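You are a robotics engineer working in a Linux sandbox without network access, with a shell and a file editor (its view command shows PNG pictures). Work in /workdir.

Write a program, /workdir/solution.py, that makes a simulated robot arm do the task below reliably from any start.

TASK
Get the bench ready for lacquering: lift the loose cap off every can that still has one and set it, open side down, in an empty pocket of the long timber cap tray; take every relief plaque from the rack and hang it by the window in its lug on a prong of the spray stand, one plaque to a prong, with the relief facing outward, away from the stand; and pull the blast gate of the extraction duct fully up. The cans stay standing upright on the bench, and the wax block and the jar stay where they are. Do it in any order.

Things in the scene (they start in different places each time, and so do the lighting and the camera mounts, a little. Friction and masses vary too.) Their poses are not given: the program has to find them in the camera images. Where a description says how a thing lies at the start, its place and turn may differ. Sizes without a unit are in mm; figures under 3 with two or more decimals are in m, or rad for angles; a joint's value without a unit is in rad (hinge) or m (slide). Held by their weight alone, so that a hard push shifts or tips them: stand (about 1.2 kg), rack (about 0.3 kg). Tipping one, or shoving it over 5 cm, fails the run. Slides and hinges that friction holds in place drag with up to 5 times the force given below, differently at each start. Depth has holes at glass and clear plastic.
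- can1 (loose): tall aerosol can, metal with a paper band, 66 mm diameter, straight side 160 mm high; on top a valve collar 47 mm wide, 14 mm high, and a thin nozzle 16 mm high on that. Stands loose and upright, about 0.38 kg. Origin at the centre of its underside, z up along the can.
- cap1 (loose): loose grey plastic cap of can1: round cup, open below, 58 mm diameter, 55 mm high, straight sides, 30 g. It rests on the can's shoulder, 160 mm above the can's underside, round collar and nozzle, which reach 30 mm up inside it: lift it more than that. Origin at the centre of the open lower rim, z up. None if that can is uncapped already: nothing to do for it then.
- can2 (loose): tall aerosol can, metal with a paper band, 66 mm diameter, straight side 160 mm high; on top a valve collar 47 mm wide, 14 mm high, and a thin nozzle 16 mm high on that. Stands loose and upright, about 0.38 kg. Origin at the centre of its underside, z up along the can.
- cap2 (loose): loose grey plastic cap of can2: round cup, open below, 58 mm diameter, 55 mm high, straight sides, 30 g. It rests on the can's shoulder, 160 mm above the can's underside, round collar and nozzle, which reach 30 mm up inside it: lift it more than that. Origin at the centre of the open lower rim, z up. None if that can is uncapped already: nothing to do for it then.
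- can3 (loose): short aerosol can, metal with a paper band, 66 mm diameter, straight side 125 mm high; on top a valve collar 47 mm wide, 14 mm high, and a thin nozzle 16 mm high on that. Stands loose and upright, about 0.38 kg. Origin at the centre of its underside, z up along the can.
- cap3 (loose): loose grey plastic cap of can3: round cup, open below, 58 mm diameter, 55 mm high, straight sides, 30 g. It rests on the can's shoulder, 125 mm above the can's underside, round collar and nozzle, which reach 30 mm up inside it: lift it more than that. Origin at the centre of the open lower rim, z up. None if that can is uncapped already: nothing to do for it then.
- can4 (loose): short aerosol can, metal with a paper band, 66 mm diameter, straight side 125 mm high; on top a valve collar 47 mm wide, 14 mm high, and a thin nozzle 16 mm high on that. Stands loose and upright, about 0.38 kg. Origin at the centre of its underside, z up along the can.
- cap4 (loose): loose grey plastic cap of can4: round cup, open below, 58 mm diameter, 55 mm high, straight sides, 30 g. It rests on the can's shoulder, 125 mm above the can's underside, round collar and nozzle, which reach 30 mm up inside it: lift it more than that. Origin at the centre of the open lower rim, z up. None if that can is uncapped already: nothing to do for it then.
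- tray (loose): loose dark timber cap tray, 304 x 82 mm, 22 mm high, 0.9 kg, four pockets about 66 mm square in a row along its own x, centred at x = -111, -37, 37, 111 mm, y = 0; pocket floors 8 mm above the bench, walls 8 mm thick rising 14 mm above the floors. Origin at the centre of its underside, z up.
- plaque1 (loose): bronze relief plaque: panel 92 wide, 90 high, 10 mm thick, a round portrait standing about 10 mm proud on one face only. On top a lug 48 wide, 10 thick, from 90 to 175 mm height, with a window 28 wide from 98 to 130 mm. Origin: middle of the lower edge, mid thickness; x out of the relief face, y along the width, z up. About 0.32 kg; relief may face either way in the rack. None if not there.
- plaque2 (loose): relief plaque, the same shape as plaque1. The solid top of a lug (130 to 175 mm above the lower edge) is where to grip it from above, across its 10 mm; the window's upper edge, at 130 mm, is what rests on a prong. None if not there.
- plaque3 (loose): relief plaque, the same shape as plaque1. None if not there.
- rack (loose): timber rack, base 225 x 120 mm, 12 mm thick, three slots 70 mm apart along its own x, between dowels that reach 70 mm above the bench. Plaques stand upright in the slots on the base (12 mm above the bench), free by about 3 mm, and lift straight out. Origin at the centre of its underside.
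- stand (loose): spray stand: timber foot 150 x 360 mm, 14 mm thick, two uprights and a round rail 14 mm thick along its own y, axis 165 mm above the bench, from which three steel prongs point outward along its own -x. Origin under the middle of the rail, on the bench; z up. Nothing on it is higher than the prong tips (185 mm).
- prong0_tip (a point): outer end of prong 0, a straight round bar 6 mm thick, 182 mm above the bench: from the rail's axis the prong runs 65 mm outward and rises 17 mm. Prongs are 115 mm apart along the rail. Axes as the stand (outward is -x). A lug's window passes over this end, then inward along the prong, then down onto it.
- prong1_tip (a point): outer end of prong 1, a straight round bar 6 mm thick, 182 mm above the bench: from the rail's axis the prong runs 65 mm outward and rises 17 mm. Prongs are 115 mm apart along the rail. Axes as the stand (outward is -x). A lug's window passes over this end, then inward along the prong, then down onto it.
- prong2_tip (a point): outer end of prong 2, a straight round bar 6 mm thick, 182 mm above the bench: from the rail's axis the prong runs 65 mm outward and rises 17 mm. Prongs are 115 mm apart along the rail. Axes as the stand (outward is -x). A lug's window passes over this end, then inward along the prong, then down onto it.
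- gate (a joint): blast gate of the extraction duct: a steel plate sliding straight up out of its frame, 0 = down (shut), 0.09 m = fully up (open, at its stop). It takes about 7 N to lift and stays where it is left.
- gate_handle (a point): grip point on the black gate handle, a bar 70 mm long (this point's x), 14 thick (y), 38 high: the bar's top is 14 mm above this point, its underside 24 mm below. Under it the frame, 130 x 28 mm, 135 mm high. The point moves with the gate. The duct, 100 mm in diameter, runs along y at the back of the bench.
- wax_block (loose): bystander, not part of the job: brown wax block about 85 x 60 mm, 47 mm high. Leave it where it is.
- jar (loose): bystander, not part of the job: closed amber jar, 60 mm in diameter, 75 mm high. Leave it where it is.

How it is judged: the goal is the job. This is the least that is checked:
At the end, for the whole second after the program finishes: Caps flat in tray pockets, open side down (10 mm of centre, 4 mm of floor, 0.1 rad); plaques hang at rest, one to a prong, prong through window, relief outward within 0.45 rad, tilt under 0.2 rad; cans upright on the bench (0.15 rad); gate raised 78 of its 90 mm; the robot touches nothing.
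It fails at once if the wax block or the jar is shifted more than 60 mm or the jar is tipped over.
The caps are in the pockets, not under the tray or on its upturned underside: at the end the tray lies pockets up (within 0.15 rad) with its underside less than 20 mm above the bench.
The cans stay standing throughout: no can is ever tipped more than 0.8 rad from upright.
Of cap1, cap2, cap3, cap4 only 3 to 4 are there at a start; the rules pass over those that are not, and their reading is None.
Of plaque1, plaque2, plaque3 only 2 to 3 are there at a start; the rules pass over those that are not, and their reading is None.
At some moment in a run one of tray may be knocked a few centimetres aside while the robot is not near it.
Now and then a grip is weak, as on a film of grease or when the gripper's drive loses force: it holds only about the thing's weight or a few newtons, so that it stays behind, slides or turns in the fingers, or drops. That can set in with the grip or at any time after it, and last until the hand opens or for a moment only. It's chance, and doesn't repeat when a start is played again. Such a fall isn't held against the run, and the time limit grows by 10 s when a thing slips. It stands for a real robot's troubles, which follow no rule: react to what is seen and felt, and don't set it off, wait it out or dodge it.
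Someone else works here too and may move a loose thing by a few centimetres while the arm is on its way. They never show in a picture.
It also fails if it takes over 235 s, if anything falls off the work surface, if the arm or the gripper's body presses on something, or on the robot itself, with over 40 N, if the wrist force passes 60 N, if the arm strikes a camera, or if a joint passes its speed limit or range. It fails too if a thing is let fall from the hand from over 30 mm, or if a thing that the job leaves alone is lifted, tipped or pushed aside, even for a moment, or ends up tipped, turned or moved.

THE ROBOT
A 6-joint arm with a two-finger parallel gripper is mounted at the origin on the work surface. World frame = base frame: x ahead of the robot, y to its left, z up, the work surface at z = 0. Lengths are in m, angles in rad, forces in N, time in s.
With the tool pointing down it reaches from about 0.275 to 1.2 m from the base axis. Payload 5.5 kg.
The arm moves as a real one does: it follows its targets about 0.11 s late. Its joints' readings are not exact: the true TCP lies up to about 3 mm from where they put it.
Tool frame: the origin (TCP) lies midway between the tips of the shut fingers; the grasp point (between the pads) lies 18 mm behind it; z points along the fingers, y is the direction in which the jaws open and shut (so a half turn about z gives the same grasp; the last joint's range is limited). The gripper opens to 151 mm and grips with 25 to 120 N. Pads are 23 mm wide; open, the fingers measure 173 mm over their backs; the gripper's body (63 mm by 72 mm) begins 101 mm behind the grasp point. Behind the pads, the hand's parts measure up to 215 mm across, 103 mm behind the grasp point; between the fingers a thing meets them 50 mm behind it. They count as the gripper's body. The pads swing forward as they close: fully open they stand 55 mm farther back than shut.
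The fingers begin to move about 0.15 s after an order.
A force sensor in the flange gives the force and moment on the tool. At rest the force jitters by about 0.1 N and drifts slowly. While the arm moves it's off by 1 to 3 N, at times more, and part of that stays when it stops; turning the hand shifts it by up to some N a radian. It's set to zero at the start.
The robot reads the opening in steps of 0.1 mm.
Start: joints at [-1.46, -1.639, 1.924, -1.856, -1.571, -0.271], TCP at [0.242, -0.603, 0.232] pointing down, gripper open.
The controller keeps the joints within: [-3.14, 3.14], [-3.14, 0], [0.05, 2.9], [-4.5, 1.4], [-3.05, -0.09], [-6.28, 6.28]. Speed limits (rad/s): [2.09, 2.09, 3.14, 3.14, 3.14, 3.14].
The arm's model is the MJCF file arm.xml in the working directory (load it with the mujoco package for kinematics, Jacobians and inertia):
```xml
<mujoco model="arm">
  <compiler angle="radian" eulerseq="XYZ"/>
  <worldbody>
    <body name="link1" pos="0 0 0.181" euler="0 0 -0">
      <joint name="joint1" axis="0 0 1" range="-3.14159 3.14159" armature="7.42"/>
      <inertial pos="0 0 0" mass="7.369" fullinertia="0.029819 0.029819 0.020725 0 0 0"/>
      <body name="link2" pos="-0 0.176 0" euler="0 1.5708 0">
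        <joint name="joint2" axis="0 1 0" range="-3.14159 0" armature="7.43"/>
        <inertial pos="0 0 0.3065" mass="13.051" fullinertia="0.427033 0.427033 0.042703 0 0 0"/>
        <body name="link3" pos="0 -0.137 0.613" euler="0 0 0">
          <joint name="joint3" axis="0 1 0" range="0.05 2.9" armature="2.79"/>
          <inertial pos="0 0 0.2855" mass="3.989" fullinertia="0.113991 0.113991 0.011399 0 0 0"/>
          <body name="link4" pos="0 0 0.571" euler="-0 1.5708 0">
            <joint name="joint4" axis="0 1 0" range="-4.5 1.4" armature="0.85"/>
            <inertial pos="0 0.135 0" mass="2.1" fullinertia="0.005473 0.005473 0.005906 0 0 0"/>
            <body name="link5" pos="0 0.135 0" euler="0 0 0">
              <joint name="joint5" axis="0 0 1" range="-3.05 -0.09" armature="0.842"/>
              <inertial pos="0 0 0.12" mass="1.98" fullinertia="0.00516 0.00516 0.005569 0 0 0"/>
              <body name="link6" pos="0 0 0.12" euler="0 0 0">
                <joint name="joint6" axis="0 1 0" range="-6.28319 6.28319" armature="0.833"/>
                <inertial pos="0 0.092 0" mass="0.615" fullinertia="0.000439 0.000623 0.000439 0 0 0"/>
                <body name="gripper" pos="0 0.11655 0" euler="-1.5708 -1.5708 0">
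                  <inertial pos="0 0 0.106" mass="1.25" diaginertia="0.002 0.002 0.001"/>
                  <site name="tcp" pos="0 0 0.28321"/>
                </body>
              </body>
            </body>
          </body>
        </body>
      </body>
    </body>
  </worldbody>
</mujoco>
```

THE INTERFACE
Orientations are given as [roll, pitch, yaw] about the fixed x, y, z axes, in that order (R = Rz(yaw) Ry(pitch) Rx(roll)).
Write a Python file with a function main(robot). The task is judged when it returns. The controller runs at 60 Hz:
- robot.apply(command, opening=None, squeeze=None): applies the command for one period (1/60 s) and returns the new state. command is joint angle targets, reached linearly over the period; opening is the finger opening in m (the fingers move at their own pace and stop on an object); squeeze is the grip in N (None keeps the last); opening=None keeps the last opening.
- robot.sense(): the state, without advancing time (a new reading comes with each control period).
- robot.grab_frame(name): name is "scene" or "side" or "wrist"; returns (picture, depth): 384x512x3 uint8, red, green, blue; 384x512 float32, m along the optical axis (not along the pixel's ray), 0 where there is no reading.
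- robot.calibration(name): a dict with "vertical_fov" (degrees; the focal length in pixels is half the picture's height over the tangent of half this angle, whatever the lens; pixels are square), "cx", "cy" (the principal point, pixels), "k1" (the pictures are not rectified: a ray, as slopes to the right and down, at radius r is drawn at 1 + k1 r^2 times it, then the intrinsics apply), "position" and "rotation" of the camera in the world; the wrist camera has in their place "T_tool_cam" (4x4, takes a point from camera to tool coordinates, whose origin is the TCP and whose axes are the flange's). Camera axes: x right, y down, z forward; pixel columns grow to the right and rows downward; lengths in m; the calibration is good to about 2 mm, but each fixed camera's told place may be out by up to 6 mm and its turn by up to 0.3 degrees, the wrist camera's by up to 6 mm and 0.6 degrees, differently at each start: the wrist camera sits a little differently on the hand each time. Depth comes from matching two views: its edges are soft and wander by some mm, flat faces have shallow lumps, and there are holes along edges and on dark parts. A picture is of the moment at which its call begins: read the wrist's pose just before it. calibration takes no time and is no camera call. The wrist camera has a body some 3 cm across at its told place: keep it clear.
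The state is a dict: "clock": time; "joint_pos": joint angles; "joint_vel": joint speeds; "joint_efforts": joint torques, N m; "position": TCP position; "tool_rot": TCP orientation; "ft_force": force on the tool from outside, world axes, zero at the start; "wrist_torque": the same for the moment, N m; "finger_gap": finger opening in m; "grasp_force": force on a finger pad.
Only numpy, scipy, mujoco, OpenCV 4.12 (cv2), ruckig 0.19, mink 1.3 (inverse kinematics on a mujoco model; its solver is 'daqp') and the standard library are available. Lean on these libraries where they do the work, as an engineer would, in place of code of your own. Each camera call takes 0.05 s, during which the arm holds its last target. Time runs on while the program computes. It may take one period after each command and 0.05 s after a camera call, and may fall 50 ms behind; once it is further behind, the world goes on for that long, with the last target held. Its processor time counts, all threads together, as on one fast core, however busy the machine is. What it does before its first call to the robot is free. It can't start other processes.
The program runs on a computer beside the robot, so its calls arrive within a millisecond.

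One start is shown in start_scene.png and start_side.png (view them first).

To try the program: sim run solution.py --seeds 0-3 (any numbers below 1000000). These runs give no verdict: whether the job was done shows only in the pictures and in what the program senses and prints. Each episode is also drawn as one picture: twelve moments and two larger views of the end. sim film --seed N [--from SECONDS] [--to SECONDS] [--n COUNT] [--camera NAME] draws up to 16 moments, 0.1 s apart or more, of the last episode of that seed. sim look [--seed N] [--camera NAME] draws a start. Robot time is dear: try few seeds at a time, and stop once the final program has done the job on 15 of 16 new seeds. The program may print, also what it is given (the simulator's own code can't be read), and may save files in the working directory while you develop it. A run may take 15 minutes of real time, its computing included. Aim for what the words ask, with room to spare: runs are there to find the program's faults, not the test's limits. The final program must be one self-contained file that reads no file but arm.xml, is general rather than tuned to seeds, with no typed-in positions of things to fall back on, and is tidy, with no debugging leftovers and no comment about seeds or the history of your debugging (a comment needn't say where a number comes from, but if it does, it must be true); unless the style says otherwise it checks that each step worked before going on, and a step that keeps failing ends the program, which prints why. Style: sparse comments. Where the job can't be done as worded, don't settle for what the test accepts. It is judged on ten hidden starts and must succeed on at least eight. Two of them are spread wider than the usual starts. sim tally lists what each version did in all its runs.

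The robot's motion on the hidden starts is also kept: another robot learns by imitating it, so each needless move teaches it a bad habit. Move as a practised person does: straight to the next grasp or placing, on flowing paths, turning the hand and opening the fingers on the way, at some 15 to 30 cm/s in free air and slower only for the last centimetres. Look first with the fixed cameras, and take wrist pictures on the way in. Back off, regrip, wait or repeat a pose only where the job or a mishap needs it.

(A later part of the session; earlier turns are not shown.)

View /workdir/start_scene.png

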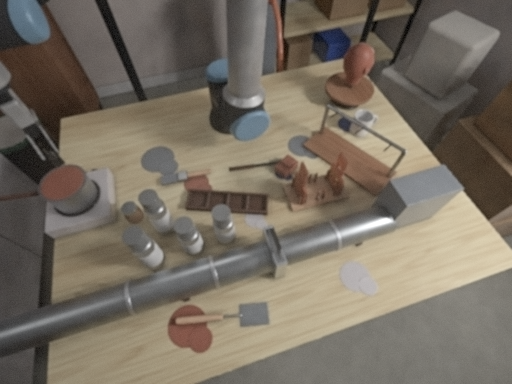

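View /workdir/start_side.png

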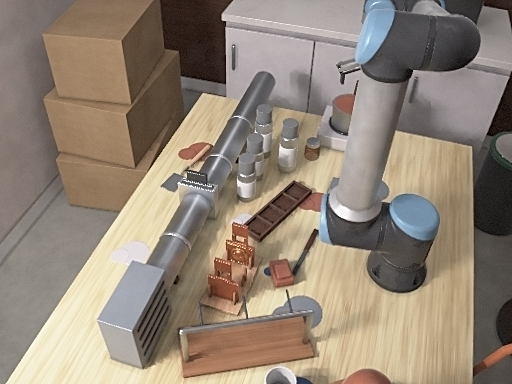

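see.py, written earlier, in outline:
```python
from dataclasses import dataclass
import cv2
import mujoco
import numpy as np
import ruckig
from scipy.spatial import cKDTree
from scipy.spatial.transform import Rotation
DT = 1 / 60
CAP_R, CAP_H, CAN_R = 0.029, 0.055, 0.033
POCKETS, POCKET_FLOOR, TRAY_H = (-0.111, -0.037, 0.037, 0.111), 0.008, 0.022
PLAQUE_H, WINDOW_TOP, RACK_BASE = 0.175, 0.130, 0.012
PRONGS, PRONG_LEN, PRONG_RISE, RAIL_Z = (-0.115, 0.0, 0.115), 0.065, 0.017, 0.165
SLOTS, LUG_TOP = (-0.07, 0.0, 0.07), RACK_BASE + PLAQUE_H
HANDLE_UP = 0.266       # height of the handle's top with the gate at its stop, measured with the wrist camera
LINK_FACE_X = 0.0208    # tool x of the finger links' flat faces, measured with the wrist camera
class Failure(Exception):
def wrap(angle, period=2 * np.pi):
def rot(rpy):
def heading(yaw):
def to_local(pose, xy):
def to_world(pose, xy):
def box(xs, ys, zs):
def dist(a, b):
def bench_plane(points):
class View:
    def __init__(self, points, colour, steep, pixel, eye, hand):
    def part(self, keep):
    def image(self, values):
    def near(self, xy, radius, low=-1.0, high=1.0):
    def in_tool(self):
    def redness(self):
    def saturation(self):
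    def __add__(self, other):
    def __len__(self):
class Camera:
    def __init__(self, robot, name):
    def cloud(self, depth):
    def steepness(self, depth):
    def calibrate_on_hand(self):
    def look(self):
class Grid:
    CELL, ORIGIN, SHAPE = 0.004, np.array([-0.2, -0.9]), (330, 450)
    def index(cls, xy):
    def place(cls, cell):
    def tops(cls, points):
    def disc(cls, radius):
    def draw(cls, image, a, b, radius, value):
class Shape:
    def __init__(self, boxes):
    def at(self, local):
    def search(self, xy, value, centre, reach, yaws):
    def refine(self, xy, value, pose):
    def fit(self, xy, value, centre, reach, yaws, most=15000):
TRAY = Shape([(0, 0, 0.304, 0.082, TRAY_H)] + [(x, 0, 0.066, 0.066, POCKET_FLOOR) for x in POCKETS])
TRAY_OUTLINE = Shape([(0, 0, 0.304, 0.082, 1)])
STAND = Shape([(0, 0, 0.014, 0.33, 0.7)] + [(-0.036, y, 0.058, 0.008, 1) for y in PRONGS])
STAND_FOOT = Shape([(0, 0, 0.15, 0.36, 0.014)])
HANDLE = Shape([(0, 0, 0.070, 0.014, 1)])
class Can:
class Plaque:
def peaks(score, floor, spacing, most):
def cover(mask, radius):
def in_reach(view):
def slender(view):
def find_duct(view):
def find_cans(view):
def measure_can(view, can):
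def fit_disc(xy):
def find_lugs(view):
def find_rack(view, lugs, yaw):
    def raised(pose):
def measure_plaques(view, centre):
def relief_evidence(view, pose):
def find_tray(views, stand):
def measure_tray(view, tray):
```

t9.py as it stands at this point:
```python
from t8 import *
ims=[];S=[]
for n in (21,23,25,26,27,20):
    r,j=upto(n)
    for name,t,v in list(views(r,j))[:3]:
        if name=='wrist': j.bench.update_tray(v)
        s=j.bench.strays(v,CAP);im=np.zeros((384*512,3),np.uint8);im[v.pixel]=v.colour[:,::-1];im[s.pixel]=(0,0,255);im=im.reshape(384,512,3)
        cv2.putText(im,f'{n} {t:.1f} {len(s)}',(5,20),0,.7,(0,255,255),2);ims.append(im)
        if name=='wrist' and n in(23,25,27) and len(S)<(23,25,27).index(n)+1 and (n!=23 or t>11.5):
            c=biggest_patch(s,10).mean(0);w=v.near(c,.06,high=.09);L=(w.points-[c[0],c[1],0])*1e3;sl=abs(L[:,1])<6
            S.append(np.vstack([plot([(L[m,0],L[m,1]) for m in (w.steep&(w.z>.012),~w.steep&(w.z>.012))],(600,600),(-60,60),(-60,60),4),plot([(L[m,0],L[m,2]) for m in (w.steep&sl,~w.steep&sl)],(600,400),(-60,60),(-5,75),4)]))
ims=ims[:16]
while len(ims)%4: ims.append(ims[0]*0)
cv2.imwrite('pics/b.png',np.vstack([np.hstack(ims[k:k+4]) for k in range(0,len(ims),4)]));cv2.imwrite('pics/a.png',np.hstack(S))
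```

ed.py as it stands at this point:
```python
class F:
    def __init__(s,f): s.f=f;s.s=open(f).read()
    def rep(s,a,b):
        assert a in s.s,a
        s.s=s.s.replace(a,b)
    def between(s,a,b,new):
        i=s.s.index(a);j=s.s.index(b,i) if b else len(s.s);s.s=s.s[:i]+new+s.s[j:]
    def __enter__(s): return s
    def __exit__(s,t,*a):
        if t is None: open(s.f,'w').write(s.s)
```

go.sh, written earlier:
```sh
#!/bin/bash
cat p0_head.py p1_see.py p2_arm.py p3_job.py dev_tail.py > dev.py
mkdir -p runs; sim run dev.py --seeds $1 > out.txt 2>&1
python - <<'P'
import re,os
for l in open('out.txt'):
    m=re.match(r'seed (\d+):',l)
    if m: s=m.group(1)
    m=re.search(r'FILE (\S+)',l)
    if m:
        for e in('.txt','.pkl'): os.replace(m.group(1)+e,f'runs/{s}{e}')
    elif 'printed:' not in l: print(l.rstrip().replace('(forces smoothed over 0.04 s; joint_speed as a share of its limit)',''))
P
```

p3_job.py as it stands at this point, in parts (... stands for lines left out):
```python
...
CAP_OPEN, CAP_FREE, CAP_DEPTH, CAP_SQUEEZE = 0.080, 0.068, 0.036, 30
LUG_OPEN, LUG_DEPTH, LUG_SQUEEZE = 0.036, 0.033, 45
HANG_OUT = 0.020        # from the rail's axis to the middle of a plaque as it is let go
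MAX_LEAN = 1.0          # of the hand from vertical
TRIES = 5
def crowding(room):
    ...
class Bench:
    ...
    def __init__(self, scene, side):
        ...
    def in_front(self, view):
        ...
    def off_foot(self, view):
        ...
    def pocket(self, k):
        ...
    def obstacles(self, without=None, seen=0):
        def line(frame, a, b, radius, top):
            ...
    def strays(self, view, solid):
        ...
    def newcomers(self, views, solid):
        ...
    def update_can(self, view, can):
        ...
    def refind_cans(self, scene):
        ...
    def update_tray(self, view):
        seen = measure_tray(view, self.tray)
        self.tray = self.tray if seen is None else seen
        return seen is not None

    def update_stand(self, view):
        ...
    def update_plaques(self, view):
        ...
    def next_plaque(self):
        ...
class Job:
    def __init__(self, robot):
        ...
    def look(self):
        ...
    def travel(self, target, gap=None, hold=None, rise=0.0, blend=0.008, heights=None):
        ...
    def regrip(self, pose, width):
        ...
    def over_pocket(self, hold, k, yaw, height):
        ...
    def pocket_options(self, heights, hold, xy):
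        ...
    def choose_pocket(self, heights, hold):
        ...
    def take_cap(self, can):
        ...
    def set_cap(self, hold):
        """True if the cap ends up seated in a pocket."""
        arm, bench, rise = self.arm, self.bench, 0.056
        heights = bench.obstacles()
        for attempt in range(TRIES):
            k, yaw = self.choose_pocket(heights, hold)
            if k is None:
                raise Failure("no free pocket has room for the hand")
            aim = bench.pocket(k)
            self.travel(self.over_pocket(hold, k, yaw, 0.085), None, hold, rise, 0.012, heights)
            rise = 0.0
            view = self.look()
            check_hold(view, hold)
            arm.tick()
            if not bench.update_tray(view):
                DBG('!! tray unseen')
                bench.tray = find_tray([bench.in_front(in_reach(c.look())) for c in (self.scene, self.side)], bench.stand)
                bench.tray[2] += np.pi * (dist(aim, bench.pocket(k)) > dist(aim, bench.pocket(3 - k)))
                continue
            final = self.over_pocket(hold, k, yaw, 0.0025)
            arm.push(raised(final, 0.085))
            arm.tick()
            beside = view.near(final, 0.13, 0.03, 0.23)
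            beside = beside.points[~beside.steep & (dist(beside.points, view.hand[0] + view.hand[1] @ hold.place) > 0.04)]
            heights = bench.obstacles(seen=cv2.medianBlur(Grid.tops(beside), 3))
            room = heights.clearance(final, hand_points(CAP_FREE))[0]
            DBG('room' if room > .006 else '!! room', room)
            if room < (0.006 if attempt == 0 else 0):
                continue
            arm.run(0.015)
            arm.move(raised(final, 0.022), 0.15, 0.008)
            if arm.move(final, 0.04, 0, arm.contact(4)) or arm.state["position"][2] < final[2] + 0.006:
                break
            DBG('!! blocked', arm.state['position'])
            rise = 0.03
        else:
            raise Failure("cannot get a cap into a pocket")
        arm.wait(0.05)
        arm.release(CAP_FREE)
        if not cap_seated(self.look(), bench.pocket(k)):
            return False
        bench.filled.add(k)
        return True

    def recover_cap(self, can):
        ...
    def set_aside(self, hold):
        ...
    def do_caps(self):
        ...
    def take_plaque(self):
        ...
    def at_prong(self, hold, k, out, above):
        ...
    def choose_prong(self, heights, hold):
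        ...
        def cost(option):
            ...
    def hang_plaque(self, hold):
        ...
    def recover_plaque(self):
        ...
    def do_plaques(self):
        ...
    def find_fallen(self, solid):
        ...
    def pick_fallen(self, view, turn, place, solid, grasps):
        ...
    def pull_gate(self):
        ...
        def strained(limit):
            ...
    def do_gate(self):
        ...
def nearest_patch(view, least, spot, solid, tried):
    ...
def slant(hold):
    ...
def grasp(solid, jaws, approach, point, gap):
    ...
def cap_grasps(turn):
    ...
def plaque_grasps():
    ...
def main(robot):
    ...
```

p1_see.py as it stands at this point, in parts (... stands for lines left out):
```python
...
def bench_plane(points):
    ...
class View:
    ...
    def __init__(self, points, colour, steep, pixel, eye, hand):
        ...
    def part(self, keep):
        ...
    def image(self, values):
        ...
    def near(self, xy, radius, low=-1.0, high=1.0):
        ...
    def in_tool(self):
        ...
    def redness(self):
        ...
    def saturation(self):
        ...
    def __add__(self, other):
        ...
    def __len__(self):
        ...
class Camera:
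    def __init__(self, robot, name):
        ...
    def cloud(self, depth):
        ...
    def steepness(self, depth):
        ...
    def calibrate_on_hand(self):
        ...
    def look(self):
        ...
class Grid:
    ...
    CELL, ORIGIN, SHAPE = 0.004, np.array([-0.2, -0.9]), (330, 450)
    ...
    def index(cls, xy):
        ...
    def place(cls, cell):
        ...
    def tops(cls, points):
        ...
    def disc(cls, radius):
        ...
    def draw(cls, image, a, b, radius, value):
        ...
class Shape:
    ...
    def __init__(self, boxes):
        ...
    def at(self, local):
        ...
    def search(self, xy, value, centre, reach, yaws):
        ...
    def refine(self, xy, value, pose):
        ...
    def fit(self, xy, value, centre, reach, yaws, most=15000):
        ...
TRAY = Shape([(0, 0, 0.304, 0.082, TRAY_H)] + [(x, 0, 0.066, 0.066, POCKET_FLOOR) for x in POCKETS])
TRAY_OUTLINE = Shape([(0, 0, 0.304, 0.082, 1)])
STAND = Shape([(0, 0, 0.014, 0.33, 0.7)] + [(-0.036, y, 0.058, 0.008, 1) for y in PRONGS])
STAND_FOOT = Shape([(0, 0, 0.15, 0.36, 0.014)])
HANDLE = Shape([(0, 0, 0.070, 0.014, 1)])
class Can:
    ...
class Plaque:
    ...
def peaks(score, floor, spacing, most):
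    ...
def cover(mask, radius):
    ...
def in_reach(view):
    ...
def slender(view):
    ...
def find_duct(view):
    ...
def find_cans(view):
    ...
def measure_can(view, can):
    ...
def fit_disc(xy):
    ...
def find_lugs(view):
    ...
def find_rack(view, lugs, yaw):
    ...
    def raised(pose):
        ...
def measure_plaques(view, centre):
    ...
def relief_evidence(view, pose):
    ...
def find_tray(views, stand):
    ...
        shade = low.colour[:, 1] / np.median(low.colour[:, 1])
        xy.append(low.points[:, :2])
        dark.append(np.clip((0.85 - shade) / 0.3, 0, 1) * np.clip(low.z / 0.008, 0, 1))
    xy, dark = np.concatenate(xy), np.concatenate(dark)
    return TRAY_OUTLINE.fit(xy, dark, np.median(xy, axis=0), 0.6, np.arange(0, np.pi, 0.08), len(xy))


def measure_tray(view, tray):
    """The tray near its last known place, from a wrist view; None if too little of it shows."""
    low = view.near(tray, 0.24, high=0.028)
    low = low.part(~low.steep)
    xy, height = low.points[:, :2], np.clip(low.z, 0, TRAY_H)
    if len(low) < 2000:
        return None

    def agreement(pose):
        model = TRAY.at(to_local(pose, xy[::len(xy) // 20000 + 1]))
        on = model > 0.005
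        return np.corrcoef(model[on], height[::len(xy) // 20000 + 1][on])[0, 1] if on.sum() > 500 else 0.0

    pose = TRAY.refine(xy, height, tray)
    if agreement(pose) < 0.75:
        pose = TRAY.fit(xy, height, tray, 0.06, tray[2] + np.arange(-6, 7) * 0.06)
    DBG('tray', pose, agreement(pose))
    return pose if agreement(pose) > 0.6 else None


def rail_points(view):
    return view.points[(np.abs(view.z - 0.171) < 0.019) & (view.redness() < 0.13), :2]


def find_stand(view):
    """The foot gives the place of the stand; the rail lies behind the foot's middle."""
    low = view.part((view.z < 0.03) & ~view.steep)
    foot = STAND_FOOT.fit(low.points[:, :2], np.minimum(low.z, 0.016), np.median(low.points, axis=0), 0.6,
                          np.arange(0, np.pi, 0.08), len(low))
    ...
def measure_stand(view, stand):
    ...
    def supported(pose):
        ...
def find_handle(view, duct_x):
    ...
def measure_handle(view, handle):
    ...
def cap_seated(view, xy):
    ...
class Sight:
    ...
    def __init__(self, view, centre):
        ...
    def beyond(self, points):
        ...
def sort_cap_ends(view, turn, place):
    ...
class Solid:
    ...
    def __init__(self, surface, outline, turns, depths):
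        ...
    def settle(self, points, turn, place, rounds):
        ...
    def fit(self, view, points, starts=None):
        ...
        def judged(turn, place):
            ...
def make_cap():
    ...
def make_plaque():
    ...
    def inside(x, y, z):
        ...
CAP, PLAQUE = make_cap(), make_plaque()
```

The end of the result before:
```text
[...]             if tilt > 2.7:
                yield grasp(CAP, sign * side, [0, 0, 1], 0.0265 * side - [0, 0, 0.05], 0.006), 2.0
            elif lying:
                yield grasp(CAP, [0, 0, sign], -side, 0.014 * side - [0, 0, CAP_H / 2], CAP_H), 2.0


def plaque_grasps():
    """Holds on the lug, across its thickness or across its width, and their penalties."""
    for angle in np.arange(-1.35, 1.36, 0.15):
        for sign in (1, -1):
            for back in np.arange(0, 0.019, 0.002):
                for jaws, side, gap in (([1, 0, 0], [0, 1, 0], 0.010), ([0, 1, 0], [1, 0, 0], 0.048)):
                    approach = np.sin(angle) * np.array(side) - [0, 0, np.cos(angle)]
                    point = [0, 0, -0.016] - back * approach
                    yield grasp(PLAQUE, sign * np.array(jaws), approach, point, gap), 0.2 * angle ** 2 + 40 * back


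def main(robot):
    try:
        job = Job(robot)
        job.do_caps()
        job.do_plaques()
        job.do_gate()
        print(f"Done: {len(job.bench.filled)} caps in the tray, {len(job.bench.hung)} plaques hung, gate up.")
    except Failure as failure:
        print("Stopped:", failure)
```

```bash
cd /workdir && cat replay.py t8.py mk.sh; grep -n "plaques\|look again" runs/50.txt | cut -c1-260; grep -h " tray " runs/4?.txt runs/5[01].txt | awk '{print $NF}' | sort -n | head -20; sim tally | tail -20
```

```text
from lib import *
class End(Exception): pass
class Replay:
    """frames are served in order; the state is that of the next frame or the log"""
    def __init__(s,n): s.d=run(n);s.i=-1;s.k=0;s.st=s.d['fr'][0][1]
    def calibration(s,n): return s.d[n+'_cal']
    def sense(s): return s.d['fr'][min(s.k,len(s.d['fr'])-1)][1]
    def grab_frame(s,n):
        if s.k>=len(s.d['fr']): raise End
        f=s.d['fr'][s.k];assert f[0]==n,(n,f[0],f[1]['clock']);s.k+=1
        s.i=int(np.searchsorted(s.d['log'][:,0],f[1]['clock']+1e-4))-1;return f[2]
    def apply(s,q,o=None,sq=None):
        s.i+=1
        if s.i>=len(s.d['log']): raise End
        L=s.d['log'][s.i];return dict(clock=L[0],position=L[1:4],tool_rot=L[4:7],ft_force=L[7:10],finger_gap=L[10],grasp_force=L[11])
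from replay import *
import see,sys
from see import *
def upto(n,name='find_fallen'):
    r=Replay(n);old=getattr(Job,name)
    def stop(s,*a): raise End
    setattr(Job,name,stop);j=Job(r)
    try:
        if r.d['log'][:,16].max()>30 and not (r.d['log'][r.d['log'][:,11]>5,16]==30).any(): j.do_plaques()
        else: j.do_caps();j.do_plaques()
    except End: pass
    setattr(Job,name,old);return r,j
def views(r,j):
    while r.k<len(r.d['fr']):
        n=r.d['fr'][r.k][0];yield n,r.d['fr'][r.k][1]['clock'],getattr(j,n).look()
if __name__=='__main__':
    ims=[]
    for n,k in((25,0),(27,0),(23,2)):
        r,j=upto(n);v=[x for x in views(r,j) if x[0]=='wrist'][k][2]
        g=v.part((v.saturation()<.25)&(v.z>.012)&(v.z<.07)&(j.bench.obstacles().grown[3][Grid.index(v.points)]<.03))
        c=biggest_patch(g,10).mean(0);w=v.near(c,.06,high=.09);L=(w.points-[c[0],c[1],0])*1e3
        sl=abs(L[:,1])<6
        ims.append(np.vstack([plot([(L[m,0],L[m,1]) for m in (w.steep&(w.z>.012),~w.steep&(w.z>.012))],(600,600),(-60,60),(-60,60),4),plot([(L[m,0],L[m,2]) for m in (w.steep&sl,~w.steep&sl)],(600,400),(-60,60),(-5,75),4)]))
    cv2.imwrite('pics/a.png',np.hstack(ims))
    see.VERB[0]=1
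    for n in (24,20,21): r=Replay(n);r.k=2;Camera(r,'wrist').calibrate_on_hand()
mk () 
{ 
    ( cat p0_head.py p1_see.py p2_arm.py p3_job.py;
    echo "VERB=[0]
np.set_printoptions(precision=4,suppress=True,linewidth=250,legacy='1.25')
def DBG(*a):
    if VERB[0]: print(*a)" ) > see.py
}
mk
48:30.59 plaques [Plaque(pose=array([0.4577, 0.0931, 1.5466]), relief=1.0), Plaque(pose=array([0.4583, 0.1616, 1.5661]), relief=0.0)]
49:30.59 !! look again
51:31.43 plaques [Plaque(pose=array([0.4558, 0.163 , 1.55  ]), relief=1.0), Plaque(pose=array([0.4567, 0.2336, 1.5567]), relief=-1.0), Plaque(pose=array([0.4553, 0.0928, 1.548 ]), relief=1.0)]
60:38.29 plaques [Plaque(pose=array([0.4572, 0.0936, 1.5574]), relief=1.0), Plaque(pose=array([0.4583, 0.1626, 1.5518]), relief=0.0)]
69:46.17 plaques [Plaque(pose=array([0.4558, 0.0935, 1.5851]), relief=0.0)]
0.0000
0.0000
0.0000
0.0000
0.0000
0.0000
0.6096
0.6274
0.6973
0.7358
0.7455
0.7513
0.7629
0.7657
0.7778
0.7863
0.7881
0.7941
0.8010
0.8090
version 1, cap.py: 2 runs, on seeds 0-1; peak wrist force 0 N, highest fall 0 mm, largest shift of a thing to be left alone 0 mm
version 2, cap.py: 14 runs, on seeds 2-15; peak wrist force 0 N, highest fall 0 mm, largest shift of a thing to be left alone 0 mm
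version 3, t1.py: 1 runs, on seeds 0; peak wrist force 3 N, highest fall 0 mm, largest shift of a thing to be left alone 0 mm
version 4, dev.py: 1 runs, on seeds 0; peak wrist force 31 N, highest fall 0 mm, largest shift of a thing to be left alone 0 mm
version 5, dev.py: 4 runs, on seeds 0-3; peak wrist force 62 N, highest fall 1 mm, largest shift of a thing to be left alone 12 mm
version 6, dev.py: 8 runs, on seeds 1-2,4-9; peak wrist force 41 N, highest fall 1 mm, largest shift of a thing to be left alone 20 mm
version 7, dev.py: 4 runs, on seeds 4-6,8; peak wrist force 27 N, highest fall 1 mm, largest shift of a thing to be left alone 21 mm
version 8, dev.py: 8 runs, on seeds 20-27; peak wrist force 7 N, highest fall 195 mm, largest shift of a thing to be left alone 0 mm
version 9, dev.py: 6 runs, on seeds 21,23-27; peak wrist force 12 N, highest fall 165 mm, largest shift of a thing to be left alone 4 mm
version 10, dev.py: 4 runs, on seeds 21,24-25,27; peak wrist force 22 N, highest fall 146 mm, largest shift of a thing to be left alone 0 mm
version 11, dev.py: 8 runs, on seeds 30-37; peak wrist force 21 N, highest fall 69 mm, largest shift of a thing to be left alone 5 mm
version 12, dev.py: 12 runs, on seeds 40-51; peak wrist force 28 N, highest fall 1 mm, largest shift of a thing to be left alone 2 mm
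The program as it stands hasn't run.
```

```bash
cd /workdir && grep -H " tray " runs/4?.txt runs/5[01].txt | awk '$NF<0.8' | cut -c1-150; sh mk.sh; cat > t9.py <<'E'
from replay import *
import see
from see import *
r=Replay(50);j=Job(r)
fr=r.d['fr']
k=[i for i,f in enumerate(fr) if f[0]=='wrist' and abs(f[1]['clock']-30.59)<.08][0]
r.k=k;v=j.wrist.look()
view=v.near([.456,.16],.26,.02,.2)
bronze = view.part(view.redness() > 0.15)
tops = bronze.part((np.abs(bronze.z - LUG_TOP) < 0.007) & ~bronze.steep)
c=cover(Grid.tops(tops.points) > 0, 0.026)
for xy in peaks(c,.02,.05,4):
    lug = bronze.near(xy, 0.04, 0.165).points[:, :2]
    print(xy,c[Grid.index(xy)],cv2.minAreaRect(lug*1000),len(tops.near(xy,.03)))
    for lo in (.175,.18):print('  ',cv2.minAreaRect(bronze.near(xy, 0.04, lo).points[:, :2]*1000))
print(v.eye)
cv2.imwrite('pics/a.png',cv2.resize(fr[k][2][0][...,::-1],None,fx=2,fy=2))
E
python t9.py
```

```text
runs/40.txt:10.39 tray [ 0.4149 -0.1386  0.9308] 0.7941
runs/40.txt:17.12 tray [ 0.4133 -0.1391  0.9351] 0.6973
runs/41.txt:23.72 tray [ 0.3321 -0.3156  1.9444] 0.6274
runs/42.txt:17.10 tray [ 0.2962 -0.3015  0.9415] 0.7863
runs/44.txt:17.02 tray [ 0.4145 -0.2037  1.5093] 0.7629
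runs/44.txt:23.49 tray [ 0.4137 -0.2048  1.5025] 0.7455
runs/45.txt:3.61 tray [ 0.4479 -0.1598  1.5381] 0.7358
runs/46.txt:3.64 tray [ 0.3628 -0.1272  0.9322] 0.0000
runs/46.txt:10.85 tray [ 0.4554 -0.1111  1.1356] 0.7513
runs/46.txt:17.31 tray [ 0.454  -0.1089  1.1424] 0.7778
runs/46.txt:24.17 tray [ 0.4546 -0.1092  1.1258] 0.7881
runs/47.txt:5.48 tray [ 0.3862 -0.1236  2.9556] 0.0000
runs/47.txt:20.52 tray [ 0.4586 -0.0867  3.0404] 0.6096
runs/47.txt:27.39 tray [ 0.4585 -0.0886  3.0618] 0.7657
runs/48.txt:3.50 tray [ 0.4306 -0.1693  1.6166] 0.0000
runs/48.txt:11.22 tray [ 0.4428 -0.1504  1.4764] 0.0000
runs/50.txt:5.03 tray [ 0.3541 -0.1681  2.6752] 0.0000
runs/51.txt:3.53 tray [ 0.4229 -0.1653  1.7171] 0.0000
[0.456 0.088] 0.24087591 ((455.4112548828125, 89.72071075439453), (14.213266372680664, 50.417152404785156), 89.87105560302734) 495
   ((455.7630310058594, 90.72091674804688), (12.211261749267578, 49.466793060302734), 89.87105560302734)
   ((456.9317932128906, 91.4007339477539), (10.846353530883789, 46.63896942138672), 89.87105560302734)
[0.456 0.224] 0.24087591 ((456.5474853515625, 220.0399932861328), (51.109798431396484, 49.75590896606445), 6.474096298217773) 597
   ((457.1222839355469, 216.61224365234375), (48.69428634643555, 45.95708465576172), 2.8803837299346924)
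   ((457.33575439453125, 215.47198486328125), (46.87650680541992, 45.93690490722656), 0.1572827696800232)
[0.456 0.156] 0.18248175 ((455.6306457519531, 161.81689453125), (10.646506309509277, 51.68307113647461), 87.76858520507812) 449
   ((456.2152404785156, 162.09481811523438), (9.745192527770996, 50.35548782348633), 88.04177856445312)
   ((456.7384338378906, 161.7295684814453), (9.323573112487793, 49.202301025390625), 86.42601776123047)
[0.5153 0.1529 0.4582]
```

View /workdir/pics/a.png

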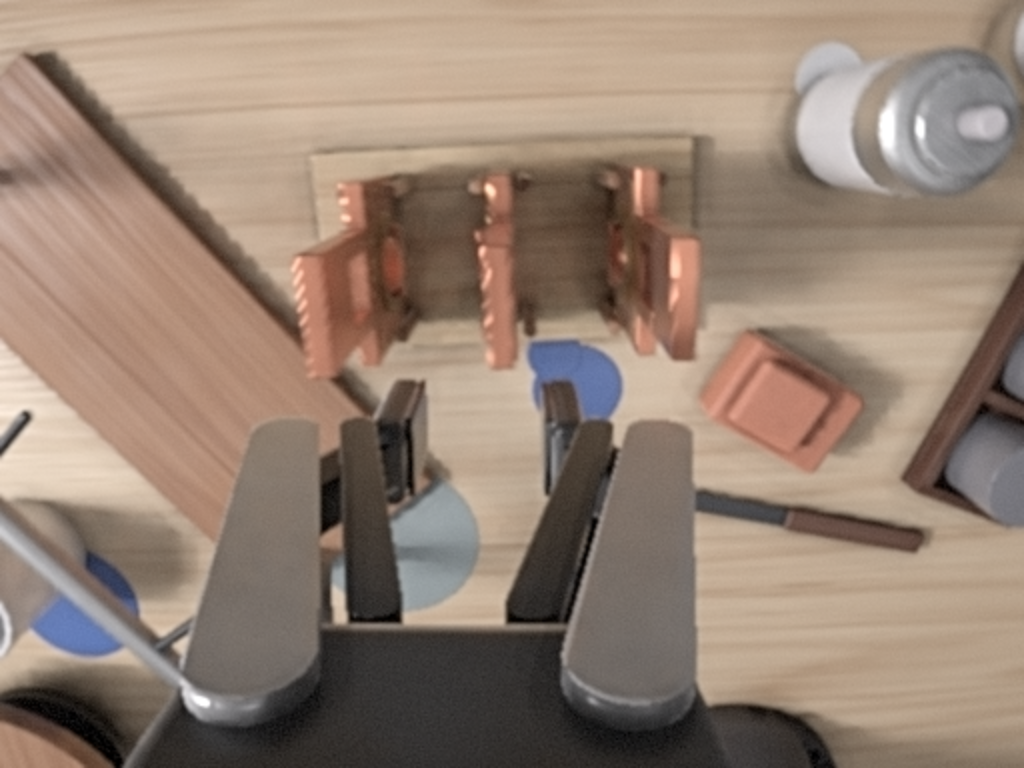

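```bash
cd /workdir && python - <<'E'
from ed import F
with F('p1_see.py') as f:
    f.rep('''        lug = bronze.near(xy, 0.04, 0.165).points[:, :2]
''','''        xy = np.median(tops.near(xy, 0.035).points, axis=0)
        lug = bronze.near(xy, 0.034, 0.165).points[:, :2]
''')
with F('p3_job.py') as f:
    f.rep("room < (0.006 if attempt == 0 else 0)","room < (0.003 if attempt == 0 else 0)")
E
sh mk.sh; cat > t9.py <<'E'
from replay import *
import see,re
from see import *
ims=[]
for n in range(40,52):
    r=Replay(n);j=Job(r);fr=r.d['fr']
    for l in open(f'runs/{n}.txt'):
        if ' plaques [' in l:
            t=float(l.split()[0]);k=min((i for i,f in enumerate(fr) if f[0]=='wrist'),key=lambda i:abs(fr[i][1]['clock']-t));r.k=k;v=j.wrist.look()
            s=measure_plaques(v,j.bench.rack)
            if len(s)!=l.count('Plaque('): print(n,t,len(s),l.count('Plaque('))
        m=re.match(r'(\S+) tray \[(.*)\] (\S+)',l)
        if m and .5<float(m[3])<.74:
            t=float(m[1]);k=min((i for i,f in enumerate(fr) if f[0]=='wrist'),key=lambda i:abs(fr[i][1]['clock']-t));r.k=k;v=j.wrist.look()
            p=np.array(m[2].split(),float)
            low=v.near(p,.24,high=.028);low=low.part(~low.steep);L=to_local(p,low.points)*1000
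            im=np.zeros((200,400,3),np.uint8)
            ok=(abs(L[:,0])<199)&(abs(L[:,1])<99)
            im[(L[ok,1]+100).astype(int),(L[ok,0]+200).astype(int)]=cv2.applyColorMap(np.clip(low.z[ok]/.026*255,0,255).astype(np.uint8)[:,None],cv2.COLORMAP_TURBO)[:,0]
            cv2.rectangle(im,(48,59),(352,141),(255,255,255))
            for x in POCKETS: cv2.rectangle(im,(int(200+x*1000-33),67),(int(200+x*1000+33),133),(255,255,255))
            ims.append(np.hstack([cv2.resize(im,(768,384),interpolation=0),fr[k][2][0][...,::-1]]));print(n,t,m[3])
cv2.imwrite('pics/a.png',np.vstack(ims))
E
python t9.py
```

View /workdir/pics/a.png

```text
40 17.12 0.6973
41 23.72 0.6274
45 3.61 0.7358
47 20.52 0.6096
50 30.59 3 2
```

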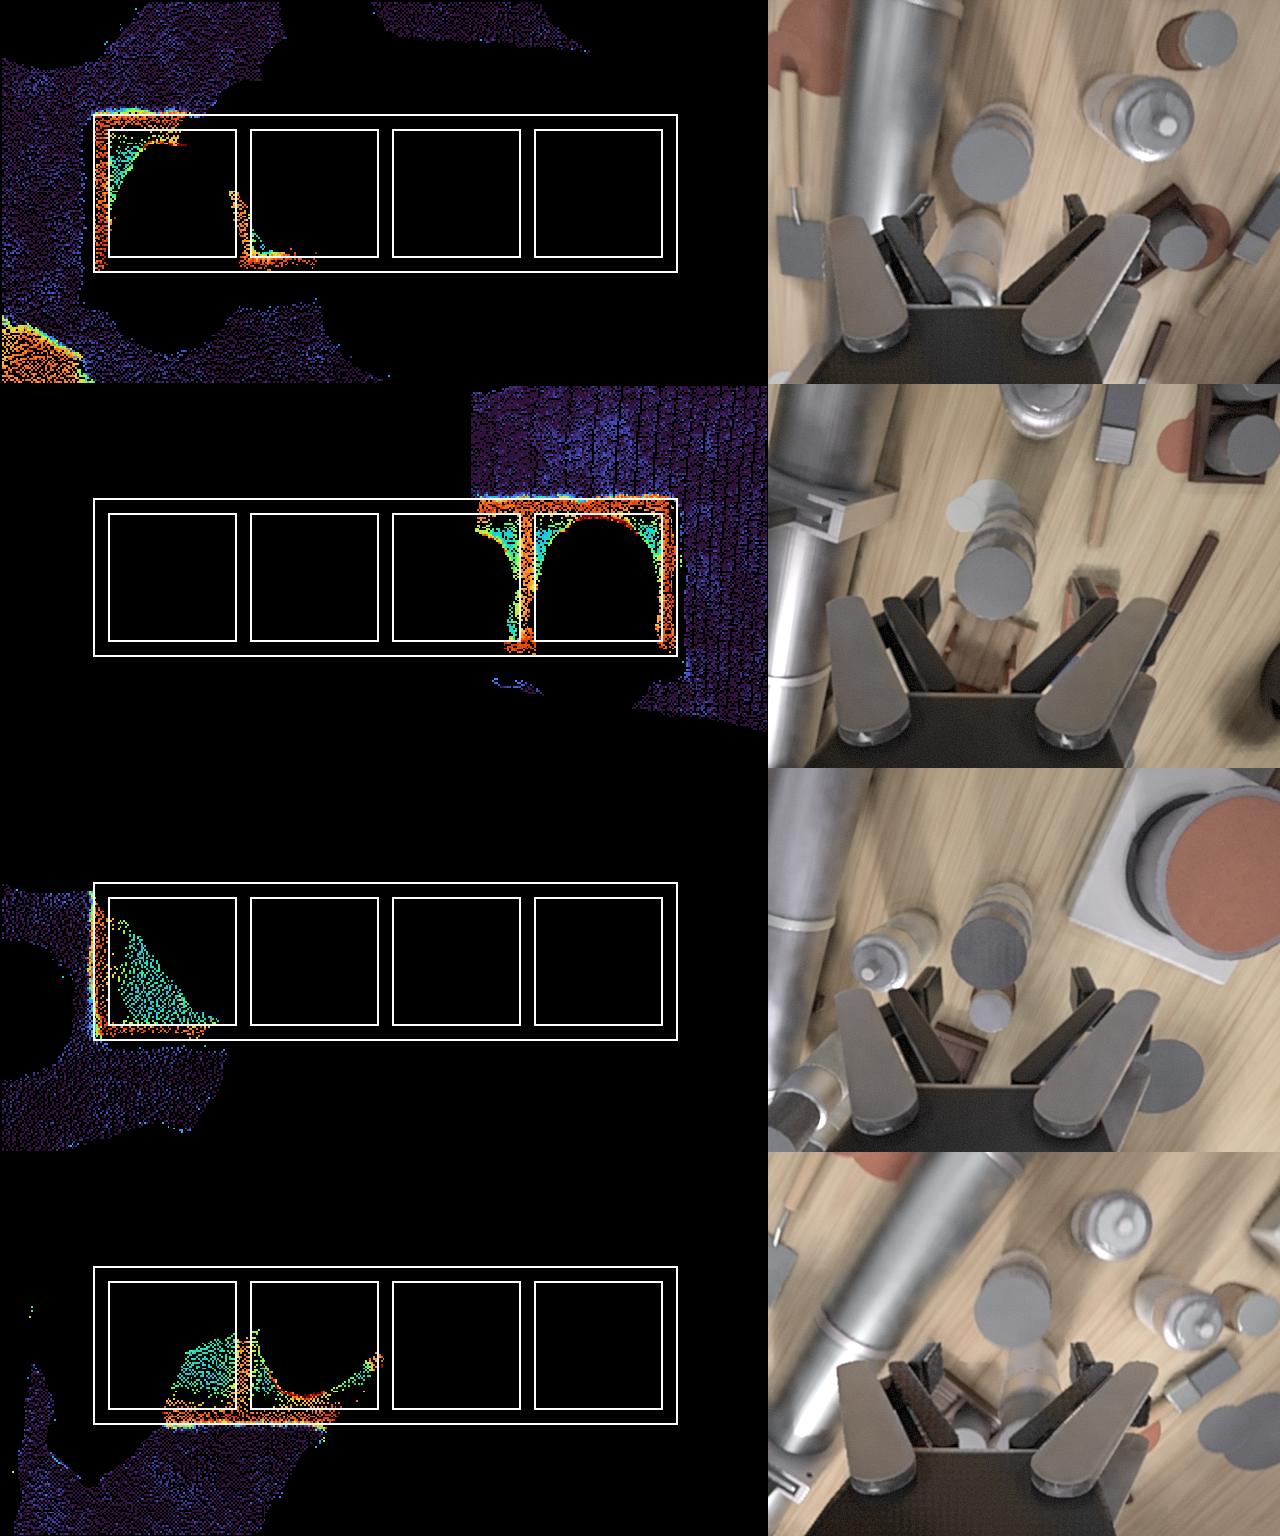

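```bash
cd /workdir && python - <<'E'
from ed import F
with F('p1_see.py') as f:
    f.between('''    xy, height = low.points[:, :2], np.clip(low.z, 0, TRAY_H)
''','def rail_points','''    if len(low) < 2000:
        return None
    skip = len(low) // 20000 + 1
    xy, height = low.points[:, :2], np.clip(low.z, 0, TRAY_H)

    def agreement(pose):
        model = TRAY.at(to_local(pose, xy[::skip]))
        on = model > 0.005
        return np.corrcoef(model[on], height[::skip][on])[0, 1] if on.sum() > 500 else 0.0

    def likelihood(pose):
        model = TRAY.at(to_local(pose, xy[::skip]))
        return (2 * height[::skip] - model) @ model - 0.4 * dist(pose, tray)

    pose = TRAY.refine(xy, height, tray)
    if agreement(pose) < 0.75:
        pose = TRAY.fit(xy, height, tray, 0.072, tray[2] + np.arange(-6, 7) * 0.06)
    pitch = POCKETS[1] - POCKETS[0]     # the pockets also match one place farther along
    pose = max((np.r_[to_world(pose, [k * pitch, 0]), pose[2]] for k in (0, -1, 1)), key=likelihood)
    DBG('tray', pose, agreement(pose))
    return pose if agreement(pose) > 0.6 else None


''')
E
sh mk.sh; cat > t9.py <<'E'
from replay import *
import see,re,time
from see import *
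rng=np.random.default_rng(0);T=[]
for n in range(40,52):
    r=Replay(n);j=Job(r);fr=r.d['fr'];L=open(f'runs/{n}.txt').readlines();o=[]
    for i,l in enumerate(L):
        m=re.match(r'(\S+) tray \[(.*)\] (\S+)',l)
        if m and float(m[3])>.6:
            t=float(m[1]);k=min((i for i,f in enumerate(fr) if f[0]=='wrist'),key=lambda i:abs(fr[i][1]['clock']-t));r.k=k;v=j.wrist.look()
            p=np.array(m[2].split(),float);main_='room' in L[i+1]
            s=measure_tray(v,p)
            if s is None or dist(s,p)>.002: print('self',n,t,s,p)
            if main_:
              for q in range(8):
                d=heading(p[2]+(0,np.pi,*rng.uniform(0,6.3,6))[q])*(rng.uniform(.04,.074) if q<2 else rng.uniform(.03,.07))
                t0=time.process_time();s=measure_tray(v,p+[*d,rng.uniform(-.25,.25)*(q>1)]);T.append(time.process_time()-t0)
                o.append('N' if s is None else '.' if dist(s,p)<.003 else 'X%d'%(dist(s,p)*1000))
              o.append(' ')
    print(n,''.join(o))
print(np.percentile(T,[50,99]))
E
python t9.py
```

```text
40 ........ ........ X73....X74.. 
41 ........ .X72...... X73..X74.... ........ 
42 ........ .X74.X74.... ........ 
43 .......N ........ .X74...X74.X74 X73....... 
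44 N....... ........ .X73...... ......X73. 
45 N....... ........ ........ 
46 ........ ........ .X74...... ........ X73.X74..X73.. 
47 ........ ........ ........ ........ 
48 ........ ........ .X74X74..... X73...X73.X73. ........ 
49 ........ .......X73 X74.X73X74.X73.. 
50 ........ ........ ........ ........ 
51 ........ ........ .X70X73.X73... X71.X73..... 
[0.1762 0.4401]
```

```bash
cd /workdir && python - <<'E'
from ed import F
with F('p1_see.py') as f:
    f.rep("def measure_tray(view, tray):","def measure_tray(view, tray, filled):")
    f.rep('''    low = view.near(tray, 0.24, high=0.028)
    low = low.part(~low.steep)
''','''    view = view.near(tray, 0.24, high=0.07)
    low, lids = view.part(~view.steep & (view.z < 0.028)), view.points[~view.steep & (view.z > 0.056)]
''')
    f.rep('''        return (2 * height[::skip] - model) @ model - 0.4 * dist(pose, tray)
''','''        caps = sum((np.sum(dist(lids, centre) < 0.02) > 60) * (1 if k in filled else -1)
                   for k, centre in enumerate(to_world(pose, np.c_[POCKETS, np.zeros(4)])))
        return (2 * height[::skip] - model) @ model + 0.03 * caps - 0.2 * dist(pose, tray)
''')
with F('p3_job.py') as f:
    f.rep("measure_tray(view, self.tray)","measure_tray(view, self.tray, self.filled)")
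with F('t9.py') as f:
    f.rep("o=[]","o=[];filled=set()")
    f.rep("        m=re.match(r'(\\S+) tray","        if ' pocket ' in l: kk=int(float(l.split()[2]))\n        if ' seated ' in l: filled.add(kk)\n        m=re.match(r'(\\S+) tray")
    f.rep("measure_tray(v,p)","measure_tray(v,p,filled)")
    f.rep("*(q>1)]);","*(q>1)],filled);")
E
sh mk.sh; python t9.py
```

```text
40 ........ ........ ........ 
41 ........ ........ ........ ........ 
42 ........ .X74...... ........ 
43 .......N ........ ........ X73....... 
44 N....... ........ ........ ......X73. 
45 N....... ........ ........ 
46 ........ ........ ........ ........ X73.X74..X73.. 
47 ........ ........ ........ ........ 
48 ........ ........ ........ ........ ........ 
49 ........ ........ ........ 
50 ........ ........ ........ ........ 
51 ........ ........ .X3...... X71.X73..X73.. 
[0.1843 0.4325]
```

```bash
cd /workdir && ./go.sh 30-37 "$(cat plinj.txt)" 2>&1 | cut -c1-200
```

```text
seed 30: ran (22.49 s, 2.23 s of it while the program computed)
  peaks : {'wrist_N': 7.54, 'joint_speed': 0.56}
    6.06 !! INJECT at 7.9784
    8.16 !! weak on [0.5114 0.2108 0.2365]
    8.18 !! weak off 0.0167 0.0000 0.0121
    8.60 !! hold unseen
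    8.63 !! slipped [0.497  0.2246 0.2255]
    9.85 !! spot [0.4613 0.1508] 4456
    10.85 !! found 0.8546 True [-0.8958 -0.4208  0.143 ] [ 0.1399 -0.5723 -0.808 ] [0.3478 0.0978 0.0538]
    10.85 !! grasp 0.5904 [ 0.3635  0.1194  0.0412 -3.1266  0.1611 -0.959 ] 0.0100 180 160
    13.32 !! again 0.5448 [-0.0042 -0.0058 -0.0049]
    18.52 !! refit 0.9499 [0.0244 0.034  0.0125] [0.0015 0.0044 0.002 ]
    Stopped: TEST OK
seed 31: ran (11.44 s, 1.76 s of it while the program computed)
  peaks : {'wrist_N': 6.12, 'joint_speed': 0.29}
    5.63 !! INJECT at 6.7087
    6.88 !! weak on [0.4906 0.1    0.2372]
    6.90 !! weak off 0.0167 0.0000 0.0121
    7.23 !! hold unseen
    7.35 !! slipped [0.4172 0.1465 0.2237]
    8.65 !! spot [0.4975 0.1534] 3676
    9.62 !! found 0.7404 True [ 0.8028  0.5961 -0.0154] [ 0.1884 -0.2781 -0.9419] [0.597  0.2326 0.0181]
    9.62 !! grasp None None None 100 0
    Stopped: a fallen thing lies where the hand cannot get at it
seed 32: ran (21.92 s, 2.42 s of it while the program computed)
  peaks : {'wrist_N': 7.73, 'joint_speed': 0.6}
    12.83 !! INJECT at 13.5842
    13.77 !! weak on [0.4991 0.1885 0.2365]
    13.78 !! weak off 0.0166 0.0000 0.0121
    14.23 !! slipped [0.5083 0.23   0.2382]
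    15.38 !! spot [0.5214 0.1863] 709
    16.32 !! found -0.1803 False [-0.8084 -0.0547 -0.5861] [-0.0262  0.998  -0.057 ] [0.4466 0.1832 0.0161]
    17.76 !! found 0.3224 True [ 0.9869  0.0312 -0.1584] [-0.0296  0.9995  0.0129] [0.6284 0.1874 0.0547]
    20.07 !! found 0.6027 True [0.9958 0.0283 0.0866] [-0.0265  0.9994 -0.021 ] [0.6395 0.1866 0.0713]
    20.07 !! grasp None None None 120 0
    Stopped: a fallen thing lies where the hand cannot get at it
seed 33: ran (15.32 s, 2.87 s of it while the program computed)
  peaks : {'wrist_N': 6.51, 'joint_speed': 0.6}; upsets: ['tray knocked at 9.5 s']
    5.57 !! INJECT at 6.3382
    6.52 !! weak on [0.5224 0.097  0.2375]
    6.53 !! weak off 0.0166 0.0000 0.0121
    6.98 !! slipped [0.5066 0.139  0.2382]
    8.28 !! spot [0.5253 0.0988] 631
    9.20 !! found -0.1420 False [-0.9692  0.025  -0.245 ] [ 0.0368  0.9984 -0.0435] [0.4708 0.1027 0.0892]
    10.83 !! found 0.3152 True [ 0.9744 -0.0093  0.2245] [0.0046 0.9998 0.0216] [0.6511 0.0942 0.1205]
    13.35 !! found 0.6065 True [ 0.9521 -0.0227  0.3049] [ 0.0356  0.9987 -0.0369] [0.6559 0.0948 0.1225]
    13.35 !! grasp None None None 160 0
    Stopped: a fallen thing lies where the hand cannot get at it
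seed 34: ran (20.88 s, 2.28 s of it while the program computed)
  peaks : {'wrist_N': 12.94, 'joint_speed': 0.72}
    5.91 !! INJECT at 6.8845
    7.06 !! weak on [0.5328 0.1285 0.2383]
    7.08 !! weak off 0.0167 0.0000 0.0121
    7.53 !! slipped [0.5126 0.1742 0.2379]
    8.68 !! found 0.7423 True [-0.0326  0.4735  0.8802] [-0.0243  0.88   -0.4743] [0.5225 0.214  0.1743]
    8.68 !! grasp 0.0573 [ 0.5234  0.2055  0.1385 -1.5347 -0.0442  0.0172] 0.0480 500 500
    10.64 !! again 0.8986 [ 0.0002 -0.0019 -0.004 ]
    13.87 !! weak on [0.5237 0.2037 0.1392]
    13.87 !! regrip
    14.02 !! weak off 0.1500 16.5545 0.0475
    17.40 !! refit 0.7667 [-0.0266 -0.0018 -0.0091] [-0.0013 -0.0015  0.0012]
    Stopped: TEST OK
seed 35: ran (29.97 s, 1.95 s of it while the program computed)
  peaks : {'wrist_N': 8.66, 'joint_speed': 0.59}; upsets: ['tray was moved 22 mm at 2.1 s']
    5.25 !! weak on [0.5525 0.0635 0.155 ]
    5.25 !! regrip
    5.40 !! weak off 0.1500 17.6997 0.0090
    6.45 !! INJECT at 9.0144
    9.18 !! weak on [0.5008 0.2123 0.2204]
    9.20 !! weak off 0.0167 0.0000 0.0121
    9.65 !! slipped [0.4866 0.2445 0.2079]
    10.90 !! found -0.0822 False [-0.8381 -0.5098  0.1942] [ 0.5388 -0.8292  0.1485] [0.3731 0.1673 0.1645]
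    12.62 !! found 0.7071 True [-0.0653  0.1394  0.9881] [ 0.5164 -0.8426  0.1529] [0.4698 0.2317 0.1939]
    12.62 !! grasp 0.1923 [ 0.472   0.2269  0.1602 -2.5943 -0.017   0.1536] 0.0100 520 190
    14.99 !! again -0.0565 [-0.0024  0.0027 -0.0025]
    18.98 !! refit 0.8610 [ 0.0336 -0.0635 -0.0233] [0.0048 0.0044 0.0055]
    Done: 0 caps in the tray, 2 plaques hung, gate up.
seed 36: ran (18.27 s, 1.12 s of it while the program computed)
  peaks : {'wrist_N': 7.33, 'joint_speed': 0.57}
    11.99 !! INJECT at 13.4930
    13.68 !! weak on [0.4793 0.1123 0.2367]
    13.69 !! weak off 0.0167 0.0000 0.0121
    14.14 !! slipped [0.4311 0.1386 0.2357]
    15.31 !! spot [0.523 0.12 ] 4284
    16.32 !! found 0.8902 True [0.9958 0.0634 0.0654] [ 0.0661 -0.0086 -0.9978] [0.6205 0.1292 0.0231]
    16.32 !! grasp None None None 120 0
    Stopped: a fallen thing lies where the hand cannot get at it
seed 37: ran (17.87 s, 0.72 s of it while the program computed)
  peaks : {'wrist_N': 6.89, 'joint_speed': 0.57}
    13.53 !! INJECT at 16.1145
    16.29 !! weak on [0.357  0.2382 0.2011]
    16.31 !! weak off 0.0166 0.0000 0.0121
    Done: 0 caps in the tray, 2 plaques hung, gate up.
seed 30 drawn, picture: /workdir/pics/film_80_30.png
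seed 31 drawn, picture: /workdir/pics/film_80_31.png
seed 32 drawn, picture: /workdir/pics/film_80_32.png
seed 33 drawn, picture: /workdir/pics/film_80_33.png
seed 34 drawn, picture: /workdir/pics/film_80_34.png
seed 35 drawn, picture: /workdir/pics/film_80_35.png
seed 36 drawn, picture: /workdir/pics/film_80_36.png
seed 37 drawn, picture: /workdir/pics/film_80_37.png
8 run
```

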